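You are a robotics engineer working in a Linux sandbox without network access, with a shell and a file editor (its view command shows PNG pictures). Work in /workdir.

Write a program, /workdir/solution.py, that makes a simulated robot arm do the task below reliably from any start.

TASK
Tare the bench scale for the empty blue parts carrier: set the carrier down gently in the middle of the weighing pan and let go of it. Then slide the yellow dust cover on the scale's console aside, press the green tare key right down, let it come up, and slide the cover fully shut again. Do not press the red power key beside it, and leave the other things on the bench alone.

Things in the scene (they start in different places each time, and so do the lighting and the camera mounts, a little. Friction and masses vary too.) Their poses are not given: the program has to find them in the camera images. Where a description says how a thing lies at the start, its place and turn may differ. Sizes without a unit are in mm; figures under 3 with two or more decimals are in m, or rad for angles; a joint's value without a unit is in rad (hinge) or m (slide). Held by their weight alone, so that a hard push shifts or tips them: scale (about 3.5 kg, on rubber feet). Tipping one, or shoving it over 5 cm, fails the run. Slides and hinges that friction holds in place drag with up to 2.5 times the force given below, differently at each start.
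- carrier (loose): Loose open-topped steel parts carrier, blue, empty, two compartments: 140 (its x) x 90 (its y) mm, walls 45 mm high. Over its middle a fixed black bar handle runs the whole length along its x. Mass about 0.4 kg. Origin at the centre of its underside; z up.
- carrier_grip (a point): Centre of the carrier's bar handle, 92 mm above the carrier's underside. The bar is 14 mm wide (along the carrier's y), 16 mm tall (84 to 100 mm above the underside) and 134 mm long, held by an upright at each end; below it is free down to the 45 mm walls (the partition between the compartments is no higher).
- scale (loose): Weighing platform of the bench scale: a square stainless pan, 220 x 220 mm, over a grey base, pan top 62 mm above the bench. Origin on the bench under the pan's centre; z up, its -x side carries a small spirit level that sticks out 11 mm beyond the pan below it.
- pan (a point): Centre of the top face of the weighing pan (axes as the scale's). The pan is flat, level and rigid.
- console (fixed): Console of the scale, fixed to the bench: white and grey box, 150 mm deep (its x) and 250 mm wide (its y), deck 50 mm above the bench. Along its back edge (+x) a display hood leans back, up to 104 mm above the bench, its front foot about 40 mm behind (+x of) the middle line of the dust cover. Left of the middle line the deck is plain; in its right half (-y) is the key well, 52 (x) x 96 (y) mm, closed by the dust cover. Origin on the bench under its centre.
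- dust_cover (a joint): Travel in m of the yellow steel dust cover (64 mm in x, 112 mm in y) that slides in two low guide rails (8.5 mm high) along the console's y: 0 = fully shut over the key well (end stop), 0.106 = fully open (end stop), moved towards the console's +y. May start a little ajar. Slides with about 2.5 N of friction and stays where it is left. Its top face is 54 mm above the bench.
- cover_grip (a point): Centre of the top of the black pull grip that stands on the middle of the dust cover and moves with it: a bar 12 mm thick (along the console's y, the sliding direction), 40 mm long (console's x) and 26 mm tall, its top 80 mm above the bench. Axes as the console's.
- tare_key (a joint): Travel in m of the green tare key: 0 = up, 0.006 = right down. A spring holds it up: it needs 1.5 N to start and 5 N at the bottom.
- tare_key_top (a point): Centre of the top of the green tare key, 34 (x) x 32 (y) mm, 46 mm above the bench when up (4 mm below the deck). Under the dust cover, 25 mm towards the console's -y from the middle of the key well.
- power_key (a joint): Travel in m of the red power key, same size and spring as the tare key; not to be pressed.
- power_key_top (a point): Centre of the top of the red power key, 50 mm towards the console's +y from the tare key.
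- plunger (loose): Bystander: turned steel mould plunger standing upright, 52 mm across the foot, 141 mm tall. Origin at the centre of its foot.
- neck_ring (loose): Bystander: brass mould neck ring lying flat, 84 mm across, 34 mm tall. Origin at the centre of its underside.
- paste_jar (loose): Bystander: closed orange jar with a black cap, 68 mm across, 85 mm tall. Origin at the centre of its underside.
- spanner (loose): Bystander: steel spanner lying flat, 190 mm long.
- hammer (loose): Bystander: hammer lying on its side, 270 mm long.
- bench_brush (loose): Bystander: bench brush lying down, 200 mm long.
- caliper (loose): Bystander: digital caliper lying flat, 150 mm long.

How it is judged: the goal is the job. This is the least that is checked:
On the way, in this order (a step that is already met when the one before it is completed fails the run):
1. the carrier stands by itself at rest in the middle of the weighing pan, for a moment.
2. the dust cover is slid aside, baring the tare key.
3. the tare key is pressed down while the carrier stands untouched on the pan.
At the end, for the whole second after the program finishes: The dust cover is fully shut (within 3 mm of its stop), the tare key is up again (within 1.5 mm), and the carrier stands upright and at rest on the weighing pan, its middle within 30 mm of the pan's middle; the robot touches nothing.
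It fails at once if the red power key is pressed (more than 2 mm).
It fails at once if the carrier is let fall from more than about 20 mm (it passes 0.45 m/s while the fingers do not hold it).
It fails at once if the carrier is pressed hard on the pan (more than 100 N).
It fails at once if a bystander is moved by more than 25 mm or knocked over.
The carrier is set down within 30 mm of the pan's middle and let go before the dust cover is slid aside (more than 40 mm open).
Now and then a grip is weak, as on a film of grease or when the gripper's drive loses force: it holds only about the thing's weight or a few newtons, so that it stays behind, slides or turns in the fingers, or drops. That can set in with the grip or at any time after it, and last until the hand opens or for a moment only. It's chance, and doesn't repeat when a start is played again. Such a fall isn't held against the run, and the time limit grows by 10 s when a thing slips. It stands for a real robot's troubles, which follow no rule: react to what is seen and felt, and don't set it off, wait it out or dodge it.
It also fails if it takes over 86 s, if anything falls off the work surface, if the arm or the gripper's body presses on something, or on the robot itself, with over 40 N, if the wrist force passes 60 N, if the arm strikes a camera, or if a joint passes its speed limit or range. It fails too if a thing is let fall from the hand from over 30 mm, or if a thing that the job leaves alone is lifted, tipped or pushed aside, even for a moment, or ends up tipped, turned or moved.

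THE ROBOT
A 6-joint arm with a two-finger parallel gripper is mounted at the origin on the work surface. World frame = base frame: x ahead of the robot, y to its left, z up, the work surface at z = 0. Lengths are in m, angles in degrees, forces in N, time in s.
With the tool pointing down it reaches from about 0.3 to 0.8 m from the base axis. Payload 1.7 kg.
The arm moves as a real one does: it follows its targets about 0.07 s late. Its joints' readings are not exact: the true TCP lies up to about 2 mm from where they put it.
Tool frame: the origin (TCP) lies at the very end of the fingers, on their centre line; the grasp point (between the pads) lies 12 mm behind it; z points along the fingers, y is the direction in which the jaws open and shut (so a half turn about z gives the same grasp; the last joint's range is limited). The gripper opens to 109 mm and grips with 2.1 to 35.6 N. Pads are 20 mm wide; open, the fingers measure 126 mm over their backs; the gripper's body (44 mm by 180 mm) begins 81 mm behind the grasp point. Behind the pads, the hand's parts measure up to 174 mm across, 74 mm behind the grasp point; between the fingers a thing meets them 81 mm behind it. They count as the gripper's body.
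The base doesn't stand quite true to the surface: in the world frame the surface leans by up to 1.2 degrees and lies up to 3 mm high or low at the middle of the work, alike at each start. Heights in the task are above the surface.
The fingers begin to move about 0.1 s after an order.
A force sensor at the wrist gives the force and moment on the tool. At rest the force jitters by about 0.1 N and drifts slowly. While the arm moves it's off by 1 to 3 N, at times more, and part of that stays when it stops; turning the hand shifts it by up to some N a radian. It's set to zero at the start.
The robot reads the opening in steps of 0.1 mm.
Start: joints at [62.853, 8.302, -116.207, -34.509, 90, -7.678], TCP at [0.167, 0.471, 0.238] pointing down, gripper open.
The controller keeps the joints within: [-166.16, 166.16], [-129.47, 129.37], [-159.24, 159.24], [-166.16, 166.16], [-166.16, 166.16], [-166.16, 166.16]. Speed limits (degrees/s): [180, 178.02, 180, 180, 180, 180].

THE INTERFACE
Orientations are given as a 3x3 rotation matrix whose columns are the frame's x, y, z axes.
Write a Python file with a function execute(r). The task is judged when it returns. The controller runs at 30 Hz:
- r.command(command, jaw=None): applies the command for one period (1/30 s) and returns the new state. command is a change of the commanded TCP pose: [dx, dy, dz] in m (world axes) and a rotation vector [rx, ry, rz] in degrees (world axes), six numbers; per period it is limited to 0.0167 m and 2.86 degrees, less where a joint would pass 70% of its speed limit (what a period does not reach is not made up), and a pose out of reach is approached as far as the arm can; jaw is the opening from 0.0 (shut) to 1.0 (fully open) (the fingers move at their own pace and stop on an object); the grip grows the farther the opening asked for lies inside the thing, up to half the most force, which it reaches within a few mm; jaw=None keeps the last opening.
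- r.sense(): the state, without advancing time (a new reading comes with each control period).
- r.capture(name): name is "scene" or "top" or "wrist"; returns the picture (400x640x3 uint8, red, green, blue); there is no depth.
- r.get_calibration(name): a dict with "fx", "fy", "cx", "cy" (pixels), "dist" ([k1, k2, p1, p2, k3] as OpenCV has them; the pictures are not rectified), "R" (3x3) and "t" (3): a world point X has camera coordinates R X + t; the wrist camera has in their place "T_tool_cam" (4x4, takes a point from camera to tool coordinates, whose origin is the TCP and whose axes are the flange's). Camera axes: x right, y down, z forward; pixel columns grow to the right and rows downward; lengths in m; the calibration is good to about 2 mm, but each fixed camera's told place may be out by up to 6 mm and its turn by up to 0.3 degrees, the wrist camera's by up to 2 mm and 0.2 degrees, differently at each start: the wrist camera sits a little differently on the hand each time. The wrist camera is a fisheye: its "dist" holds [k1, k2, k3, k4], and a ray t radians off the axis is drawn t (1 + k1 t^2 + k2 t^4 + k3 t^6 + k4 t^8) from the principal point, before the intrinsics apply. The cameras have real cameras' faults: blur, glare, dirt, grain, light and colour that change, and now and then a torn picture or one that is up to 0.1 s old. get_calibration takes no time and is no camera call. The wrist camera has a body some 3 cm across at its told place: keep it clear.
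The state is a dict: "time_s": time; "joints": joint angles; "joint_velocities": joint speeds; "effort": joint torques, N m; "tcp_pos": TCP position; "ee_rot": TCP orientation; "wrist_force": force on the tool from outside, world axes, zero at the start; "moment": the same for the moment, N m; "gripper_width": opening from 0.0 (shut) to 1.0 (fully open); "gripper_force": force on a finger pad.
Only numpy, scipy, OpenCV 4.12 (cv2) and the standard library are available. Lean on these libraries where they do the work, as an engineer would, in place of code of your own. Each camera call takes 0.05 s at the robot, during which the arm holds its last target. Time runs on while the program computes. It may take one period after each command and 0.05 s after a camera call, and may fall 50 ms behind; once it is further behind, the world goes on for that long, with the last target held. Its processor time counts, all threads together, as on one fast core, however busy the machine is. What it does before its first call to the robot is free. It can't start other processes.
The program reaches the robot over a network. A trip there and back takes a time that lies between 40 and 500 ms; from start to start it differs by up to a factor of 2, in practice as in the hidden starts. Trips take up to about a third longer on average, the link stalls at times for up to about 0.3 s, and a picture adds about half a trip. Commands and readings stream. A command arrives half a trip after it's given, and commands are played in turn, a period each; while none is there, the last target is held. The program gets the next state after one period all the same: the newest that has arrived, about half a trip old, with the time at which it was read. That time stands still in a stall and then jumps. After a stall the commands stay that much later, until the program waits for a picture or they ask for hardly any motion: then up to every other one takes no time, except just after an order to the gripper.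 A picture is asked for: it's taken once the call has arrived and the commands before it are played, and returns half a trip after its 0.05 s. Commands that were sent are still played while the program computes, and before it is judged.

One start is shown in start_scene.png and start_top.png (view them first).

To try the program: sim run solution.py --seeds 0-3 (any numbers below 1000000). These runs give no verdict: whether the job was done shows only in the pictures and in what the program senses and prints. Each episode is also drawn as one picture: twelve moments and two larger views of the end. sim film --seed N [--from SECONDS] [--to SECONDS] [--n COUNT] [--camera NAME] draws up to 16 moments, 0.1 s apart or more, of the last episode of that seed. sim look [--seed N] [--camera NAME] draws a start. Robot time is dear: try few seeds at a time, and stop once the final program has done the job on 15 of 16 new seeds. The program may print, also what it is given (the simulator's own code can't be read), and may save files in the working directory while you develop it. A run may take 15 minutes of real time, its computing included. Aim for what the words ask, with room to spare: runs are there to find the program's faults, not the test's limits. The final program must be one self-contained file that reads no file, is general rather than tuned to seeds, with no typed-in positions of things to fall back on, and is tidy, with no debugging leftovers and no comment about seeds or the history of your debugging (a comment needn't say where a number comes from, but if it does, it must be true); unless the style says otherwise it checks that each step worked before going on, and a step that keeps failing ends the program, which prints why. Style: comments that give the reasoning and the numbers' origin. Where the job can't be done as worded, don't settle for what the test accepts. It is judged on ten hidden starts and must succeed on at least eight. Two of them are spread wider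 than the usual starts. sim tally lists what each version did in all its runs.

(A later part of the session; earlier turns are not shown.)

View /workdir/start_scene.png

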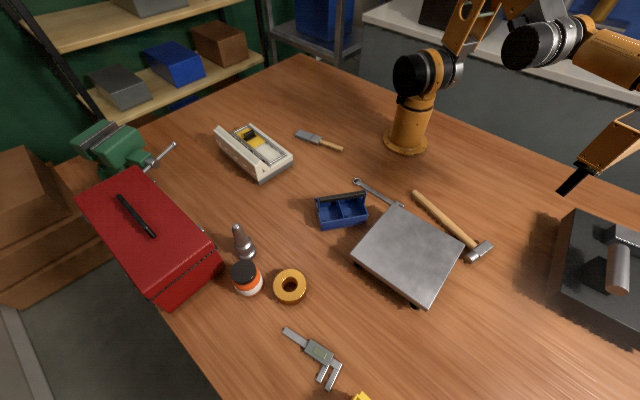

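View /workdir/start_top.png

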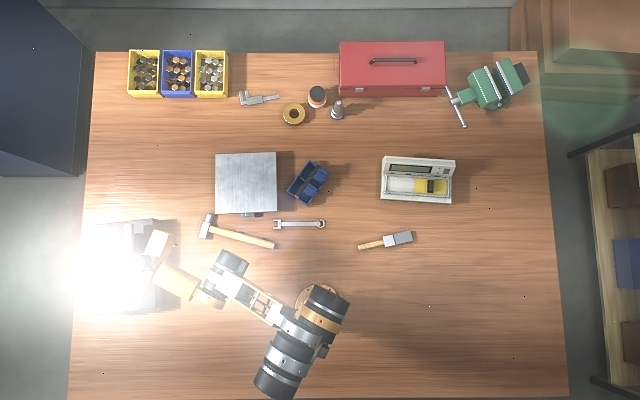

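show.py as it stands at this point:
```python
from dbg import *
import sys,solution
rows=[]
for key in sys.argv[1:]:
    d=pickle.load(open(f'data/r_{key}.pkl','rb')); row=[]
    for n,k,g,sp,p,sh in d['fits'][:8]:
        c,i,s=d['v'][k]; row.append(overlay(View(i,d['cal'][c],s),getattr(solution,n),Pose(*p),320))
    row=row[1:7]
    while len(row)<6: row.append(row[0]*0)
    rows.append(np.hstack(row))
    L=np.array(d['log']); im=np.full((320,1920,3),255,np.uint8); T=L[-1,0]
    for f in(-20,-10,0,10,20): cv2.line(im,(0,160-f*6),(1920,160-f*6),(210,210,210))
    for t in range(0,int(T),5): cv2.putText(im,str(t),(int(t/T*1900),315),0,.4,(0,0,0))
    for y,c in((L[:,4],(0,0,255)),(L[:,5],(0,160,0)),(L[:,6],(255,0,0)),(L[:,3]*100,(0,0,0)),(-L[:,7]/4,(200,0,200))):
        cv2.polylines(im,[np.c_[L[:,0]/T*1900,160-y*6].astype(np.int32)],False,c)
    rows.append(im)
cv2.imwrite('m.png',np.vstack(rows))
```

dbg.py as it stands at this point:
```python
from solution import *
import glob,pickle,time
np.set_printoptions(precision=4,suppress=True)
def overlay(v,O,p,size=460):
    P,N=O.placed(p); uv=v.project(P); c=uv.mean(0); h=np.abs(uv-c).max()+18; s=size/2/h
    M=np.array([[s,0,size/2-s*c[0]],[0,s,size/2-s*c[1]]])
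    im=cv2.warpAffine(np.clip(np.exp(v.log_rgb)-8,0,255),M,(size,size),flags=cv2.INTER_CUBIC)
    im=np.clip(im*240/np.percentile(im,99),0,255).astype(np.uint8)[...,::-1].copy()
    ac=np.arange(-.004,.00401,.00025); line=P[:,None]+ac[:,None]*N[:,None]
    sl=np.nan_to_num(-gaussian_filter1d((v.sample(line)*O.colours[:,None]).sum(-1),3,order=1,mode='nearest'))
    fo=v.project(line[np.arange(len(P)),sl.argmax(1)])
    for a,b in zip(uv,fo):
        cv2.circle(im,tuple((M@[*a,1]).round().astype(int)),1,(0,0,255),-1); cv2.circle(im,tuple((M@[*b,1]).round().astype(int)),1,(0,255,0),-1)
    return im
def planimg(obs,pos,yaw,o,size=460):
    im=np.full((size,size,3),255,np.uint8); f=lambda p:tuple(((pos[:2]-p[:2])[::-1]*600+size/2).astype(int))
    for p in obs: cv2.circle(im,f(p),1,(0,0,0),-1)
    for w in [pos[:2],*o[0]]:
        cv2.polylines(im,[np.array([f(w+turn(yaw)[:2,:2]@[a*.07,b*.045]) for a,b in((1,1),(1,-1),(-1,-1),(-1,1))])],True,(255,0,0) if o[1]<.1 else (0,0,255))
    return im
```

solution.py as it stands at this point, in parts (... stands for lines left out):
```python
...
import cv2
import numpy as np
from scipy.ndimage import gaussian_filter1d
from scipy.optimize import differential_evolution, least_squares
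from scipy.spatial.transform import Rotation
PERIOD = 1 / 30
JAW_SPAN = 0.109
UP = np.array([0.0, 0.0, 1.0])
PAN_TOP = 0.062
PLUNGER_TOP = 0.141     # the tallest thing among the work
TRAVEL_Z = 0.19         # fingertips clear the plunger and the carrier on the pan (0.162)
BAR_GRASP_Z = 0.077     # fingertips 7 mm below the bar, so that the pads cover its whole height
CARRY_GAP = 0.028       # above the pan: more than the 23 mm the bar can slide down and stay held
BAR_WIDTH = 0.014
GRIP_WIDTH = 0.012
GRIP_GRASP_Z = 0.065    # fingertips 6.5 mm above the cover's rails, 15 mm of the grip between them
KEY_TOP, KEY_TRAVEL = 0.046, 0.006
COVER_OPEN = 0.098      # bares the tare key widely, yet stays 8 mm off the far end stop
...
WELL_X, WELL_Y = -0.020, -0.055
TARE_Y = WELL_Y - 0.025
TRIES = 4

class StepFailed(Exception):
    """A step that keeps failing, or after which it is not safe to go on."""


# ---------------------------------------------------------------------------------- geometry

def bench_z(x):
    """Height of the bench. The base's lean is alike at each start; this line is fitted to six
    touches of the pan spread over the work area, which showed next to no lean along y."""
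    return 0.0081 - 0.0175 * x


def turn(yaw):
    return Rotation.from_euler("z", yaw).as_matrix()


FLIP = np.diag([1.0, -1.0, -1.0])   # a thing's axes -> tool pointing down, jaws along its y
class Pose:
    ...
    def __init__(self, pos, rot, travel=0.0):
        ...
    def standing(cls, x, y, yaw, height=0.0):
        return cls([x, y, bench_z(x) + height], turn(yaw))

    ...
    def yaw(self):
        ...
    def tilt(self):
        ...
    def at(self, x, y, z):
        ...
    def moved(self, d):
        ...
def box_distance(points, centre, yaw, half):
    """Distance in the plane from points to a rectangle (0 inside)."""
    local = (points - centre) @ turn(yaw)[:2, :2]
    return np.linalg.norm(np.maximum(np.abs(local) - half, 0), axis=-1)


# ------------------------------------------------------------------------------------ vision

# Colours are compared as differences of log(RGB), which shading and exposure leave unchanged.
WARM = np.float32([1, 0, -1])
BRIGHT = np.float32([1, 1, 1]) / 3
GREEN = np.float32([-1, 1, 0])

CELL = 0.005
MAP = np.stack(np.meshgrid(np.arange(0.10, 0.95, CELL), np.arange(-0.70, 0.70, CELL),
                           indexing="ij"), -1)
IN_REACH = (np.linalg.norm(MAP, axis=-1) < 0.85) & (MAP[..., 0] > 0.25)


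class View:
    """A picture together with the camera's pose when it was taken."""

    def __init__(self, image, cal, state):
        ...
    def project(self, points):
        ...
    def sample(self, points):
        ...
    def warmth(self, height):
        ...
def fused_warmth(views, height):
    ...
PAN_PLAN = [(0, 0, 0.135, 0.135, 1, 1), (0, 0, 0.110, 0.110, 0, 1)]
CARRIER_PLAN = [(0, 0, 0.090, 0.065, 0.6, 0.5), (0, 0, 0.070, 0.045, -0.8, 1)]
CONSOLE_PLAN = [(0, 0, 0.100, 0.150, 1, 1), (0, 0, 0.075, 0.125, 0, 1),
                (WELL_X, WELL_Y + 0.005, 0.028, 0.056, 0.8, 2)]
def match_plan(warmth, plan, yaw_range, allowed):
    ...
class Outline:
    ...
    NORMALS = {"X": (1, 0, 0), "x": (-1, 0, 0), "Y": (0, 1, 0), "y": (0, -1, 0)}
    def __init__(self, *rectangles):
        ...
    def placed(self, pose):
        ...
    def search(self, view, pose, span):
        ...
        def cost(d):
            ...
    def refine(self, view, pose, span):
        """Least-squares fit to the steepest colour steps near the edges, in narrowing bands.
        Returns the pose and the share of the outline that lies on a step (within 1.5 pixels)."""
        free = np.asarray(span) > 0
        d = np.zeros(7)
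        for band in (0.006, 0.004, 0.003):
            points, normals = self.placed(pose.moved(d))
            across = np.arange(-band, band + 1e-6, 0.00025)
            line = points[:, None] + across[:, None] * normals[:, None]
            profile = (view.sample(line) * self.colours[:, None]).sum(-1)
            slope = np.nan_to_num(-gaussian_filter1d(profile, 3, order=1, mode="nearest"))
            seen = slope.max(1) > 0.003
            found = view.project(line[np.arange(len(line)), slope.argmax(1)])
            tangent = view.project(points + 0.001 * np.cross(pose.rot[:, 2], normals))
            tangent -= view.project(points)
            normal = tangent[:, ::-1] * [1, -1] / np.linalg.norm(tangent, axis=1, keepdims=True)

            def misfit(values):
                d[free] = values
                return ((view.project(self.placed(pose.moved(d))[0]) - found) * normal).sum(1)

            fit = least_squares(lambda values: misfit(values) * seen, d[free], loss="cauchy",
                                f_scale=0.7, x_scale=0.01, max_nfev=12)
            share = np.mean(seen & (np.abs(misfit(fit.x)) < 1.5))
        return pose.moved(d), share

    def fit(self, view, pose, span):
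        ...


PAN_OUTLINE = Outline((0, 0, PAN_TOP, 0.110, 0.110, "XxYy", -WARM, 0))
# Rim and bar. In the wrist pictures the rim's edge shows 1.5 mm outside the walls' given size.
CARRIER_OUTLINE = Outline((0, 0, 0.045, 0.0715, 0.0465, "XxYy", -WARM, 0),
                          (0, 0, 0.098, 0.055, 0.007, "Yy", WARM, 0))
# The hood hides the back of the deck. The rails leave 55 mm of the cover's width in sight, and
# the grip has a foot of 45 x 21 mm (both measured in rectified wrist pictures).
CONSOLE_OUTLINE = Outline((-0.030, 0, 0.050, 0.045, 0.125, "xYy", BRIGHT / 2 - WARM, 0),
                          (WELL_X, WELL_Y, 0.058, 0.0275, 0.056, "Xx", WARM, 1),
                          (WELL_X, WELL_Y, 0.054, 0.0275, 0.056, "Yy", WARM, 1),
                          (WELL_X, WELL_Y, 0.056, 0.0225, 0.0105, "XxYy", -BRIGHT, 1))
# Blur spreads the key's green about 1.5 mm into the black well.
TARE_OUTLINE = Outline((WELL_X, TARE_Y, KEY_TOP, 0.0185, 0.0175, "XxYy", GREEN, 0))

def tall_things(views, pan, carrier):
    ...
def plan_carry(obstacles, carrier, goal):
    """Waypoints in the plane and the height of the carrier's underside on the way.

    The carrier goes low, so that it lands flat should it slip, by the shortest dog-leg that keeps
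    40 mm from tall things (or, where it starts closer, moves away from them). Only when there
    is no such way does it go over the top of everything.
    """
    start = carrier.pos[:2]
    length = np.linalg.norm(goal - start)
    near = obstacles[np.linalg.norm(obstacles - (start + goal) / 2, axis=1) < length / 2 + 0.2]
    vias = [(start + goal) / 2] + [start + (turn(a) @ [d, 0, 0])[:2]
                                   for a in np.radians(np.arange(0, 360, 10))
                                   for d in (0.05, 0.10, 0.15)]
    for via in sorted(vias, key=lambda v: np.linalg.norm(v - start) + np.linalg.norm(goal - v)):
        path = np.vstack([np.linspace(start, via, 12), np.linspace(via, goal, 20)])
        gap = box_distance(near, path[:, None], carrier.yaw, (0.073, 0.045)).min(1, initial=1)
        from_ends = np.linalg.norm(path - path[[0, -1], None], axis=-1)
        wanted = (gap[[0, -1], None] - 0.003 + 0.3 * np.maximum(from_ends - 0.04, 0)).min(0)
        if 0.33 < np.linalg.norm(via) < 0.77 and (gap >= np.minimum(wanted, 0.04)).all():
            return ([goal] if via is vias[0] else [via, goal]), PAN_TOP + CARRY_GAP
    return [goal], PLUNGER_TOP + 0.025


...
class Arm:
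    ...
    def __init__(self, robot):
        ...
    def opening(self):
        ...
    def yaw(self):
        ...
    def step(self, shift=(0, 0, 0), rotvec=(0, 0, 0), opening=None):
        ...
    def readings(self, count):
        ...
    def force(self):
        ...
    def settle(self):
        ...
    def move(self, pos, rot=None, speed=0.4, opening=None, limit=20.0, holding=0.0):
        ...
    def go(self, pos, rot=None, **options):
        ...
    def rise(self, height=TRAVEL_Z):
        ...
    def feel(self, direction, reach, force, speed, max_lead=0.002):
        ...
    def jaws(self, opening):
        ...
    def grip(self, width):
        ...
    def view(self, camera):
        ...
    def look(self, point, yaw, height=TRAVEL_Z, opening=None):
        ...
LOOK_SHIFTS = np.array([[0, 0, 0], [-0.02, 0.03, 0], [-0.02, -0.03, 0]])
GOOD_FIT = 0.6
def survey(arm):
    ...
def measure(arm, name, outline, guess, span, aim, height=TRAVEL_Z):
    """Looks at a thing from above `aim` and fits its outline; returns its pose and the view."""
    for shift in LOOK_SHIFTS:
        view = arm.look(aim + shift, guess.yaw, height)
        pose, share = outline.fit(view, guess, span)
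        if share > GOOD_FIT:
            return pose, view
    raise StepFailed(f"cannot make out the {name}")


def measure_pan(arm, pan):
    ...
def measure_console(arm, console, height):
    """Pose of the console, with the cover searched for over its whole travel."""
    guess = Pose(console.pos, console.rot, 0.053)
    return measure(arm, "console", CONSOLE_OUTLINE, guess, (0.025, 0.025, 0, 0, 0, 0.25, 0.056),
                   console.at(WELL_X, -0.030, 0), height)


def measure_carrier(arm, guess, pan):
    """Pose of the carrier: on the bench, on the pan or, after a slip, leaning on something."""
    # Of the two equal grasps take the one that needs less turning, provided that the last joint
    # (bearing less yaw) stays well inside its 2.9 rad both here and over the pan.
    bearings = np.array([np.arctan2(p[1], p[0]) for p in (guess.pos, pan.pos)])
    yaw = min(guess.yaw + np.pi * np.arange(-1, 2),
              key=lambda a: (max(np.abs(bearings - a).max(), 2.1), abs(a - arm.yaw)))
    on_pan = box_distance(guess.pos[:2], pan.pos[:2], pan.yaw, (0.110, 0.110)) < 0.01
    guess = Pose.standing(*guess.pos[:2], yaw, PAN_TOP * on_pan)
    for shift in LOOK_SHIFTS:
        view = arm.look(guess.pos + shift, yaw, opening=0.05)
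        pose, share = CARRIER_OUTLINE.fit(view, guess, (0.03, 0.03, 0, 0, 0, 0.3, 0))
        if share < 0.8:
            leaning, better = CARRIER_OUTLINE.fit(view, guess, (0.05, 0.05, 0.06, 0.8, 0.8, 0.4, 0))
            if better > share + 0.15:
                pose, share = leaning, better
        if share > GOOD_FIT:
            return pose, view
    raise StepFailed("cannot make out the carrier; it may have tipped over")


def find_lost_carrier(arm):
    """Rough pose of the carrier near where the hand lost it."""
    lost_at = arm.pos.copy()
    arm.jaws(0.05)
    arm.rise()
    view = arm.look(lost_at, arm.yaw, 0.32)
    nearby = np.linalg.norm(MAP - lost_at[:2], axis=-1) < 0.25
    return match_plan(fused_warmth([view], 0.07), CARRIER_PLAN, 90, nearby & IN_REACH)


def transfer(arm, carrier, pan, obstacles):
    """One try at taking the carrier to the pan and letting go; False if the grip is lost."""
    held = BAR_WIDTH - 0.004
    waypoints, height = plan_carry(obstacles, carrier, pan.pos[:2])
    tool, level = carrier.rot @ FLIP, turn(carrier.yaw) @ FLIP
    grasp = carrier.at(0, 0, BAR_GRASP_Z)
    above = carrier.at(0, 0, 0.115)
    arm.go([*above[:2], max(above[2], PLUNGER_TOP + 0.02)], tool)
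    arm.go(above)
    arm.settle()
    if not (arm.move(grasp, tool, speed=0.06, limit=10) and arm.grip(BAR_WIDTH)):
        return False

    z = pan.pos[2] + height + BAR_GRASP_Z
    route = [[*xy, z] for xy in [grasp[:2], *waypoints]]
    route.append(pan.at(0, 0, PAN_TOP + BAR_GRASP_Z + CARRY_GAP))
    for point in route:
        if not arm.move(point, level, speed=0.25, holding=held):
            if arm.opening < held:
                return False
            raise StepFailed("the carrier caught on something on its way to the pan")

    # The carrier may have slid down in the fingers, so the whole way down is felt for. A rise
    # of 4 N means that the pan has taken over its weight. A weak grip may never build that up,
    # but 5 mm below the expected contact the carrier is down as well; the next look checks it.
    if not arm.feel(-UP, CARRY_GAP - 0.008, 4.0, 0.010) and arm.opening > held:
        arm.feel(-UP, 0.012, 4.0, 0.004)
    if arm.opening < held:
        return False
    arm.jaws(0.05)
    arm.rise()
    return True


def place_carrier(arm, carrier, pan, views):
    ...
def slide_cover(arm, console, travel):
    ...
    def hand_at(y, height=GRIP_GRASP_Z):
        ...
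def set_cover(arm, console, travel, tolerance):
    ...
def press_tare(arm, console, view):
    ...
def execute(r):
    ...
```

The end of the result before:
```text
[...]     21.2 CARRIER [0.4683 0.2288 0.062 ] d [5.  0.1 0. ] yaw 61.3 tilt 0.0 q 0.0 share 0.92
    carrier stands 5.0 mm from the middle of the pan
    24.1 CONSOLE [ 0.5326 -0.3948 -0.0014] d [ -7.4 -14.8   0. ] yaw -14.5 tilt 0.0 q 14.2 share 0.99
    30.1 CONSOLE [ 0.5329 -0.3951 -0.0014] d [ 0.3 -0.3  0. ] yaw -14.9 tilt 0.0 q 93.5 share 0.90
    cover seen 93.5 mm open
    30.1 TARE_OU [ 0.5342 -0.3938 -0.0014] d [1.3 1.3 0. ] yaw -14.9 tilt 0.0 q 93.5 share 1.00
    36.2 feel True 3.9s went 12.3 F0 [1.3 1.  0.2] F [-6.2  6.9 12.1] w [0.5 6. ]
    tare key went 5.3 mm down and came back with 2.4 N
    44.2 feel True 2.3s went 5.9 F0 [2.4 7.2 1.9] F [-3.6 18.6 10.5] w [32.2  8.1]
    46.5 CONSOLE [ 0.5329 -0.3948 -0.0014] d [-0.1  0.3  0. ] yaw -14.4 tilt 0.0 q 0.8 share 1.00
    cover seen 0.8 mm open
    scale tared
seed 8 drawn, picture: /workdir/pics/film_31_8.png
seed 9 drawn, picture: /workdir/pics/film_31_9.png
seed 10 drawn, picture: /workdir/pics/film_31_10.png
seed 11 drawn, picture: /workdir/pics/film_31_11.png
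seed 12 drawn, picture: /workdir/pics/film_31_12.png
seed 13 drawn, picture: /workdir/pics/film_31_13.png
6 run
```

```bash
cd /workdir; python3 show.py 25265; python3 - <<'E'
from dbg import *
d=pickle.load(open('data/r_25265.pkl','rb'))
a=np.hstack([d['v'][k][1][...,::-1] for k in(0,4)]+[cv2.copyMakeBorder(planimg(*d['plan'],640)[120:520],0,0,0,0,0)])
cv2.imwrite('m.png',np.vstack([a,cv2.imread('m.png')]))
E
cat > inj.py <<'E'

_t0=transfer; _st=Arm.step; _S={}
def transfer(arm,carrier,pan,obs):
    _S['pan']=pan; return _t0(arm,carrier,pan,obs)
def _step(s,shift=(0,0,0),rotvec=(0,0,0),opening=None):
    if 'pan' in _S:
        p=_S['pan']; lim={-1:0.035,1:0.12}[int(np.sign(p.pos[1]))]
        if 'n' not in _S and abs(s.opening-.014)<.002 and s.pos[2]>.15 and np.hypot(*shift[:2])>.001 and box_distance(s.pos[:2],p.pos[:2],p.yaw,(.11,.11))<lim+.015: _S['n']=0; opening=.03
        elif 'n' in _S:
            _S['n']+=1
            if _S['n']==6: opening=0.
    return _st(s,shift,rotvec,opening)
Arm.step=_step
def measure_console(*a): raise StepFailed('test over')
E
cat solution.py inj.py rec.py > dev_drop.py; sim run dev_drop.py --seeds 8,9,11
```

View /workdir/m.png

```text
seed 8: ran (35.07 s, 0.77 s of it while the program computed)
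  peaks (forces smoothed over 0.04 s; joint_speed as a share of its limit): {'wrist_N': 5.3, 'joint_speed': 0.61}
  printed:
    key 249020
    4.9 PAN_OUT [ 0.516  -0.3364 -0.001 ] d [-4.  -1.4  0. ] yaw 7.9 tilt 0.0 q 0.0 share 1.00
    7.1 CARRIER [ 0.4839 -0.1132 -0.0005] d [-6.1  1.8  0. ] yaw -70.8 tilt 0.0 q 0.0 share 0.97
    plan ([array([ 0.516 , -0.3364])], 0.09)
    the carrier is not in the hand: looking for it
    16.6 CARRIER [ 0.4979 -0.2297  0.0613] d [-2.1  5.3  0. ] yaw -79.6 tilt 0.0 q 0.0 share 0.17
    16.7 CARRIER [ 0.4894 -0.2114  0.0006] d [-10.6  23.6 -60.7] yaw -80.2 tilt 1.3 q 0.0 share 0.52
    17.5 CARRIER [ 0.5017 -0.2119  0.0613] d [ 1.7 23.1  0. ] yaw -62.4 tilt 0.0 q 0.0 share 0.19
    17.6 CARRIER [ 0.4775 -0.1505 -0.0054] d [-22.5  84.5 -66.7] yaw -79.3 tilt 13.9 q 0.0 share 0.81
    plan ([array([ 0.516 , -0.3364])], 0.09)
    27.9 feel False 5.4s went 20.8 F0 [ 1.   3.3 -3.9] F [ 1.1  3.9 -0.2] w [13.8 17.8]
    31.4 feel False 3.5s went 10.7 F0 [ 1.5  3.8 -0.7] F [ 1.   3.8 -0.4] w [13.8 17.8]
    33.7 CARRIER [ 0.5153 -0.3462  0.0611] d [-0.7 -9.8  0. ] yaw -79.5 tilt 0.0 q 0.0 share 0.97
    carrier stands 9.8 mm from the middle of the pan
    stopped: test over
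seed 9: ran (31.02 s, 0.38 s of it while the program computed)
  peaks (forces smoothed over 0.04 s; joint_speed as a share of its limit): {'wrist_N': 6.01, 'joint_speed': 0.33}
  printed:
    key 157688
    4.6 PAN_OUT [ 0.499   0.3003 -0.0007] d [-1.  -4.7  0. ] yaw 7.6 tilt 0.0 q 0.0 share 1.00
    6.5 CARRIER [ 0.5933 -0.0775 -0.0023] d [-1.7 -2.5  0. ] yaw -1.9 tilt 0.0 q 0.0 share 0.97
    plan ([array([0.499 , 0.3003])], 0.09)
    the carrier is not in the hand: looking for it
    16.9 CARRIER [ 0.5229  0.1282 -0.001 ] d [ 2.9 -6.8  0. ] yaw 0.1 tilt 0.0 q 0.0 share 0.97
    plan ([array([0.499 , 0.3003])], 0.09)
    24.7 feel False 2.8s went 20.2 F0 [-1.  -1.  -4.7] F [-0.9 -0.5 -4.8] w [13.9 17.8]
    27.4 feel True 2.6s went 6.6 F0 [-1.  -0.6 -4.6] F [-2.4 -1.1  2.7] w [13.9 17.8]
    29.6 CARRIER [0.5018 0.2971 0.0614] d [ 2.8 -3.2  0. ] yaw -0.1 tilt 0.0 q 0.0 share 0.97
    carrier stands 4.3 mm from the middle of the pan
    stopped: test over
seed 11: ran (44.31 s, 1.73 s of it while the program computed)
  peaks (forces smoothed over 0.04 s; joint_speed as a share of its limit): {'wrist_N': 4.65, 'joint_speed': 0.34}
  printed:
    key 203638
    4.5 PAN_OUT [ 0.4228 -0.271   0.0007] d [-2.2 -1.   0. ] yaw -14.0 tilt 0.0 q 0.0 share 0.96
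    6.5 CARRIER [0.439  0.0831 0.0004] d [-1.  -1.9  0. ] yaw -7.9 tilt 0.0 q 0.0 share 0.96
    plan ([array([ 0.4228, -0.271 ])], 0.09)
    the carrier is not in the hand: looking for it
    16.8 CARRIER [ 0.4434 -0.0581  0.0003] d [-1.6 11.9  0. ] yaw -7.3 tilt 0.0 q 0.0 share 0.43
    16.9 CARRIER [ 0.4468 -0.0612  0.028 ] d [ 1.8  8.8 27.7] yaw -13.4 tilt 4.7 q 0.0 share 0.64
    plan ([array([ 0.4228, -0.271 ])], 0.09)
    the carrier is not in the hand: looking for it
    24.5 CARRIER [ 0.4442 -0.0568  0.0002] d [-5.8  3.2  0. ] yaw -7.3 tilt 0.0 q 0.0 share 0.49
    24.7 CARRIER [ 0.4473 -0.0591  0.0284] d [-2.7  0.9 28.2] yaw -13.3 tilt 3.9 q 0.0 share 0.62
    25.5 CARRIER [ 0.4442 -0.0563  0.0002] d [-5.8  3.7  0. ] yaw -6.8 tilt 0.0 q 0.0 share 0.49
    25.7 CARRIER [ 0.4483 -0.0546  0.0291] d [-1.7  5.4 28.8] yaw -13.1 tilt 2.7 q 0.0 share 0.64
    plan ([array([ 0.4228, -0.271 ])], 0.09)
    the carrier is not in the hand: looking for it
    33.1 CARRIER [ 0.4401 -0.0595  0.0003] d [-4.9  0.5  0. ] yaw -12.8 tilt 0.0 q 0.0 share 0.56
    33.3 CARRIER [ 0.448  -0.0596  0.028 ] d [ 3.   0.4 27.7] yaw -13.3 tilt 4.6 q 0.0 share 0.64
    34.1 CARRIER [ 0.4445 -0.0515  0.0003] d [-0.5  8.5  0. ] yaw -13.4 tilt 0.0 q 0.0 share 0.53
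    34.3 CARRIER [ 0.4498 -0.0549  0.0293] d [ 4.8  5.1 29. ] yaw -13.2 tilt 2.7 q 0.0 share 0.70
    plan ([array([ 0.4228, -0.271 ])], 0.09)
    the carrier is not in the hand: looking for it
    41.8 CARRIER [ 0.4446 -0.0574  0.0002] d [-5.4  2.6  0. ] yaw -6.3 tilt 0.0 q 0.0 share 0.52
    41.9 CARRIER [ 0.4482 -0.0596  0.0282] d [-1.8  0.4 27.9] yaw -13.2 tilt 4.2 q 0.0 share 0.60
    42.8 CARRIER [ 0.4437 -0.0558  0.0002] d [-6.3  4.2  0. ] yaw -6.5 tilt 0.0 q 0.0 share 0.43
    43.0 CARRIER [ 0.4483 -0.0544  0.0288] d [-1.7  5.6 28.5] yaw -13.1 tilt 2.5 q 0.0 share 0.64
    stopped: could not get the carrier to the middle of the pan
seed 8 drawn, picture: /workdir/pics/film_34_8.png
seed 9 drawn, picture: /workdir/pics/film_34_9.png
seed 11 drawn, picture: /workdir/pics/film_34_11.png
3 run
```

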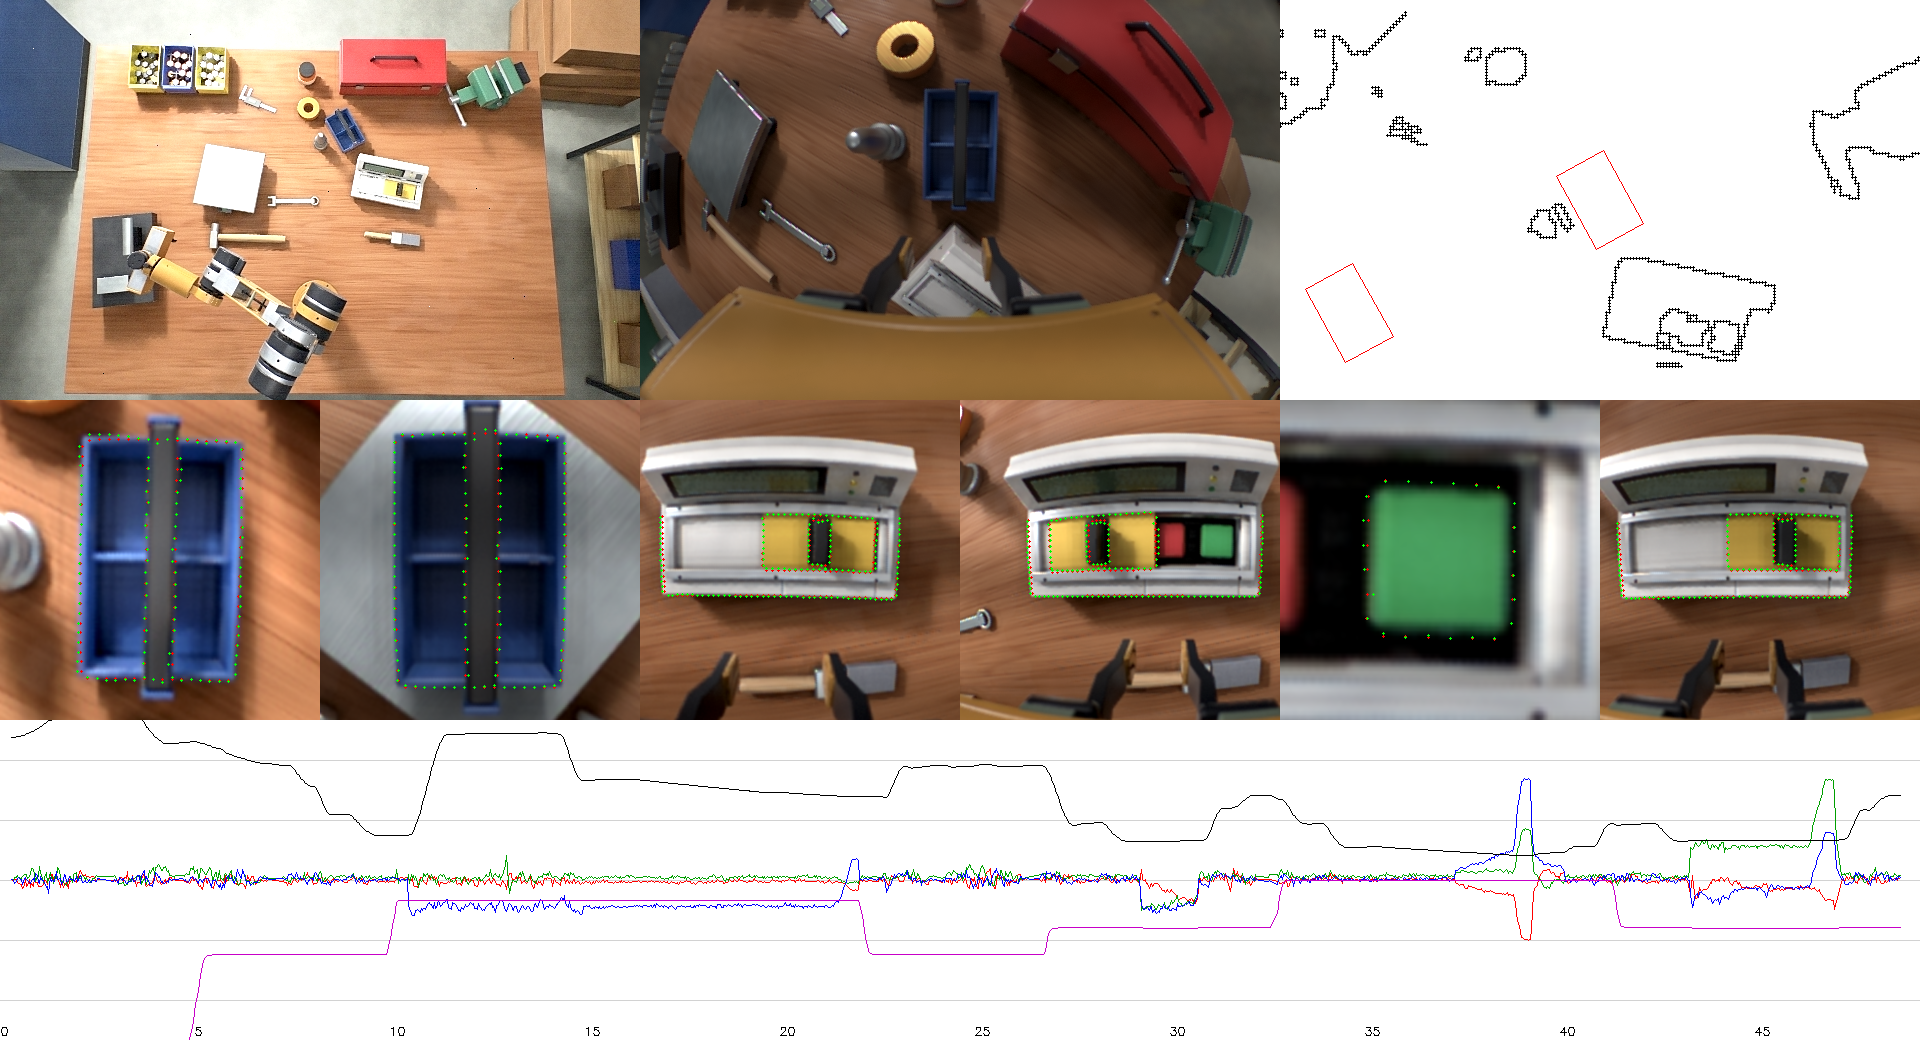

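```bash
cd /workdir; python3 show.py 249020 203638;  python3 - <<'E'
from dbg import *
a=[pickle.load(open(f'data/r_{k}.pkl','rb'))['v'][j][1][...,::-1] for k,j in((249020,5),(249020,6),(203638,6))]
cv2.imwrite('m.png',np.vstack([np.hstack(a),cv2.imread('m.png')]))
E
sim film --seed 11 --from 11.3 --to 13 --n 12
```

View /workdir/m.png

```text
picture: /workdir/pics/part_0_11.png
```

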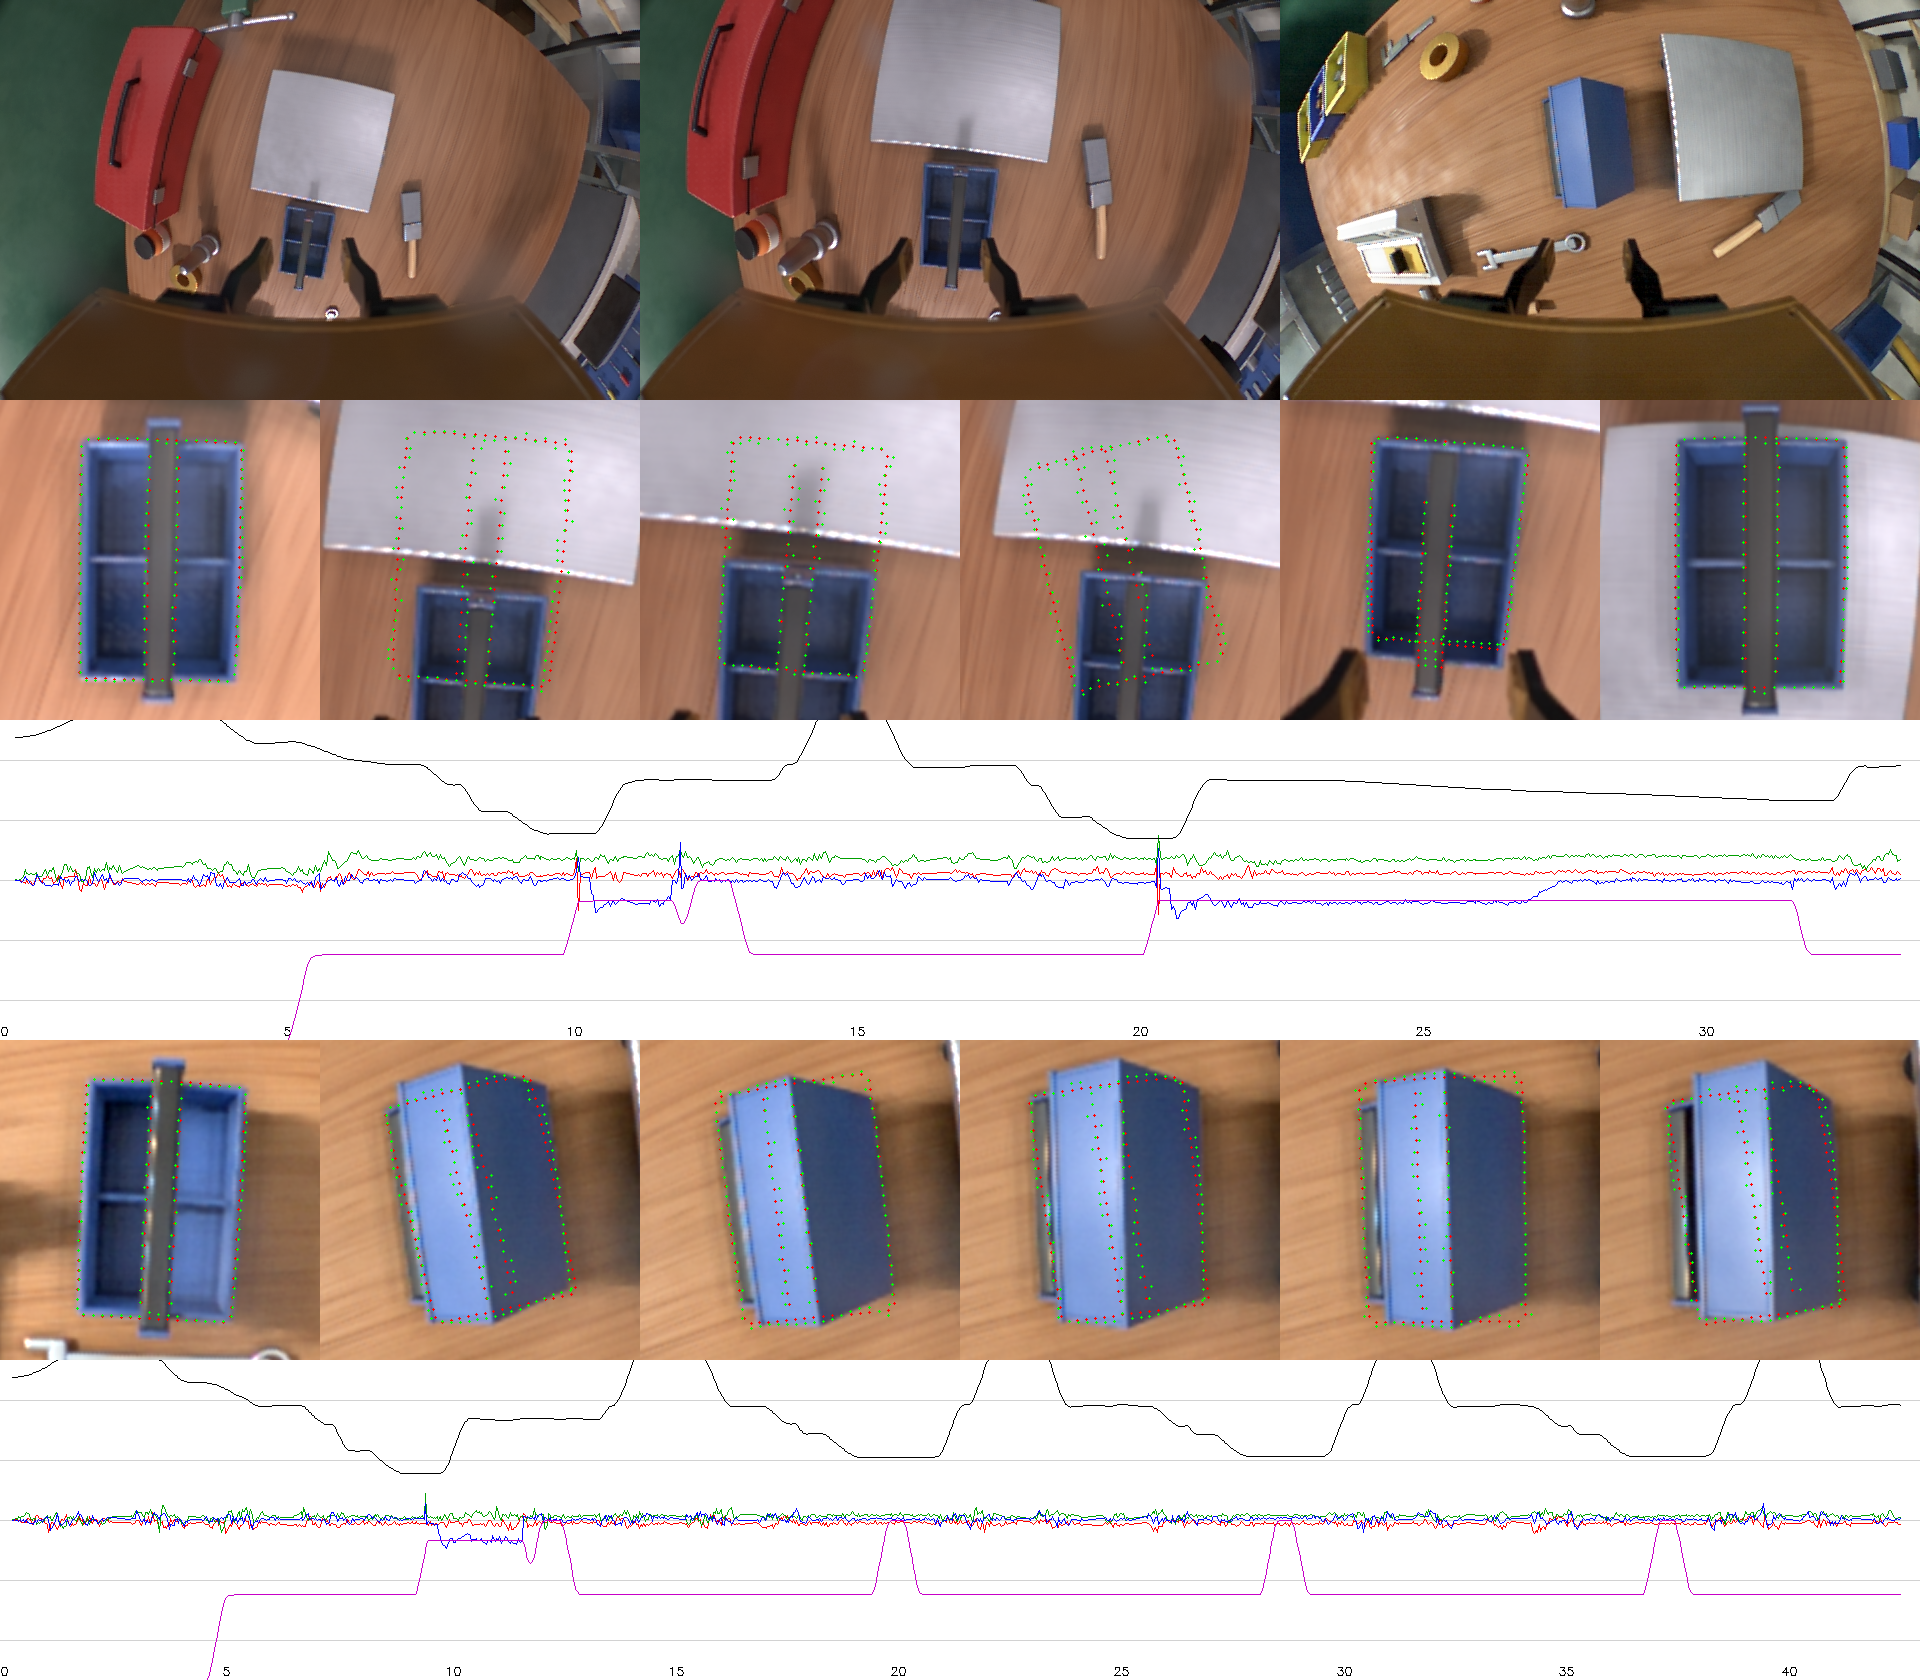

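```bash
cd /workdir; python3 - <<'E'
s=open('solution.py').read()
def rep(a,b):
    global s
    assert s.count(a)==1,a
    s=s.replace(a,b)
rep('''def bench_z(x):
    """Height of the bench. The base's lean is alike at each start; this line is fitted to six
    touches of the pan spread over the work area, which showed next to no lean along y."""
    return 0.0081 - 0.0175 * x
''','''# The base's lean to the bench is alike at each start. These two numbers are fitted to six touches
# of the pan spread over the work area, which showed next to no lean along y.
BENCH_AT_BASE, BENCH_LEAN = 0.0081, 0.0175


def bench_z(x):
    return BENCH_AT_BASE - BENCH_LEAN * x
''')
rep('''        return cls([x, y, bench_z(x) + height], turn(yaw))''','''        rot = Rotation.from_euler("zy", [yaw, BENCH_LEAN]).as_matrix()
        return cls([x, y, bench_z(x) + height], rot)''')
rep("carrier.rot @ FLIP, turn(carrier.yaw) @ FLIP","carrier.rot @ FLIP, pan.rot @ turn(carrier.yaw - pan.yaw) @ FLIP")
rep("seen = slope.max(1) > 0.003","seen = np.isfinite(profile).all(1) & (slope.max(1) > 0.003)")
rep('''        if 0.33 < np.linalg.norm(via) < 0.77 and (gap''','''        # No detour outwards: the hull is blind to red things such as the toolbox at the back.
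        inside = np.linalg.norm(via) > 0.33 and via[0] < max(start[0], goal[0]) + 0.01
        if inside and (gap''')
rep('''    on_pan = box_distance(guess.pos[:2], pan.pos[:2], pan.yaw, (0.110, 0.110)) < 0.01
    guess = Pose.standing(*guess.pos[:2], yaw, PAN_TOP * on_pan)
    for shift in LOOK_SHIFTS:
''','''    for shift in LOOK_SHIFTS:
        on_pan = box_distance(guess.pos[:2], pan.pos[:2], pan.yaw, (0.110, 0.110)) < 0.01
        guess = Pose.standing(*guess.pos[:2], yaw, PAN_TOP * on_pan)
''')
rep('''            if better > share + 0.15:
                pose, share = leaning, better
        if share > GOOD_FIT:
            return pose, view
''','''            if better > max(share + 0.15, 0.75):    # more freedom always fits a little better
                pose, share = leaning, better
        if share > GOOD_FIT:
            return pose, view
        guess = spot_carrier(view, guess.pos, 0.10)
''')
a=s.index('def find_lost_carrier'); b=s.index('def transfer')
s=s[:a]+'''def find_lost_carrier(arm):
    """Rough pose of the carrier near where the hand lost it."""
    lost_at = arm.pos.copy()
    arm.jaws(0.05)
    arm.rise()
    # At yaw 0 the wide side of the picture lies across the bench, the way the carrier travels.
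    return spot_carrier(arm.look(lost_at, 0.0, 0.30), lost_at, 0.30)


'''+s[b:]
rep('''def measure_carrier(''','''def spot_carrier(view, around, radius):
    """Rough pose from one view, at a height between the rim's on the bench and on the pan."""
    nearby = np.linalg.norm(MAP - around[:2], axis=-1) < radius
    return match_plan(fused_warmth([view], 0.06), CARRIER_PLAN, 90, nearby & IN_REACH)


def measure_carrier(''')
rep("< 0.85) & (MAP","< 0.82) & (MAP")
rep('''# the grip has a foot of 45 x 21 mm (both measured in rectified wrist pictures).
CONSOLE_OUTLINE = Outline((-0.030, 0, 0.050, 0.045, 0.125,''','''# the grip has a foot of 45 x 21 mm (both measured in rectified wrist pictures). Blur makes the
# white deck look slightly larger than it is.
CONSOLE_OUTLINE = Outline((-0.030, 0, 0.050, 0.0457, 0.1257,''')
open('solution.py','w').write(s)
E
cat > t8.py <<'E'
from dbg import *
import solution
for f in sorted(glob.glob('data/r_*')):
    d=pickle.load(open(f,'rb')); out=[]
    for n,k,g,sp,p,sh in d['fits'][:8]:
        if sp[3]: continue
        c,i,s=d['v'][k]; g=Pose(*g); g.rot=Pose.standing(0,0,g.yaw).rot
        q,s2=getattr(solution,n).fit(View(i,d['cal'][c],s),g,sp); out.append('%s %.2f>%.2f'%(n[:3],sh,s2)+(' q%.1f'%(q.travel*1e3) if n[:2]=='CO' else ''))
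    print(' | '.join(out))
E
python3 t8.py
```

```text
PAN 1.00>1.00 | CAR 0.97>0.97 | CAR 0.97>0.97 | CON 1.00>1.00 q12.4 | CON 0.95>0.95 q91.2 | TAR 0.67>0.62 | CON 1.00>1.00 q-0.0
PAN 0.98>0.98 | CAR 0.90>0.93 | CAR 0.92>0.94 | CON 0.99>1.00 q13.5 | CON 0.90>0.89 q92.5 | TAR 1.00>1.00 | CON 1.00>1.00 q-0.1
PAN 1.00>1.00 | CAR 0.97>0.97 | CAR 0.97>0.97 | CAR 0.97>0.97
PAN 1.00>1.00 | CAR 0.90>0.94 | CAR 0.75>0.85 | CON 0.98>0.98 q7.5 | CON 0.81>0.88 q89.2 | TAR 0.83>0.83 | CON 0.95>0.97 q-0.4
PAN 1.00>1.00 | CAR 0.96>0.96 | CAR 0.91>0.92 | CON 1.00>1.00 q4.4 | CON 0.94>0.94 q94.2 | TAR 1.00>1.00 | CON 0.99>0.99 q-0.2
PAN 0.96>0.96 | CAR 0.96>0.96 | CAR 0.43>0.47 | CAR 0.49>0.58 | CAR 0.49>0.47
PAN 0.98>1.00 | CAR 0.97>0.97 | CAR 0.97>0.97 | CAR 0.89>0.93 | CON 1.00>1.00 q6.6 | CON 0.91>0.93 q92.9 | TAR 1.00>1.00 | CON 1.00>0.93 q-0.6
PAN 1.00>1.00 | CAR 0.93>0.96 | CAR 0.81>0.91 | CON 1.00>1.00 q7.0 | CON 0.96>0.93 q96.1 | TAR 0.88>0.88
PAN 1.00>1.00 | CAR 0.97>0.97 | CAR 0.17>0.00 | CAR 0.19>0.16 | CAR 0.97>0.97
PAN 1.00>1.00 | CAR 0.95>0.94 | CAR 0.94>0.92 | CON 0.95>0.97 q12.4 | CON 0.74>0.88 q93.9 | TAR 1.00>1.00 | CON 0.93>0.99 q-0.4
PAN 1.00>1.00 | CAR 0.94>0.95 | CAR 0.94>0.95 | CON 0.97>0.97 q10.0 | CON 0.86>0.88 q94.3 | TAR 0.71>1.00 | CON 0.97>0.98 q-0.2
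PAN 1.00>1.00 | CAR 0.92>0.93 | CAR 0.84>0.95 | CON 1.00>1.00 q11.5 | CON 0.87>0.91 q92.4 | TAR 1.00>1.00 | CON 1.00>1.00 q-0.3
PAN 1.00>1.00 | CAR 0.85>0.93 | CAR 0.76>0.86 | CON 1.00>1.00 q8.1 | CON 0.89>0.89 q94.1 | TAR 1.00>1.00 | CON 1.00>1.00 q-0.4
PAN 1.00>1.00 | CAR 0.95>0.97 | CAR 0.85>0.97 | CON 1.00>1.00 q4.8 | CON 0.97>0.96 q92.5 | TAR 0.79>1.00 | CON 1.00>1.00 q-0.3
```

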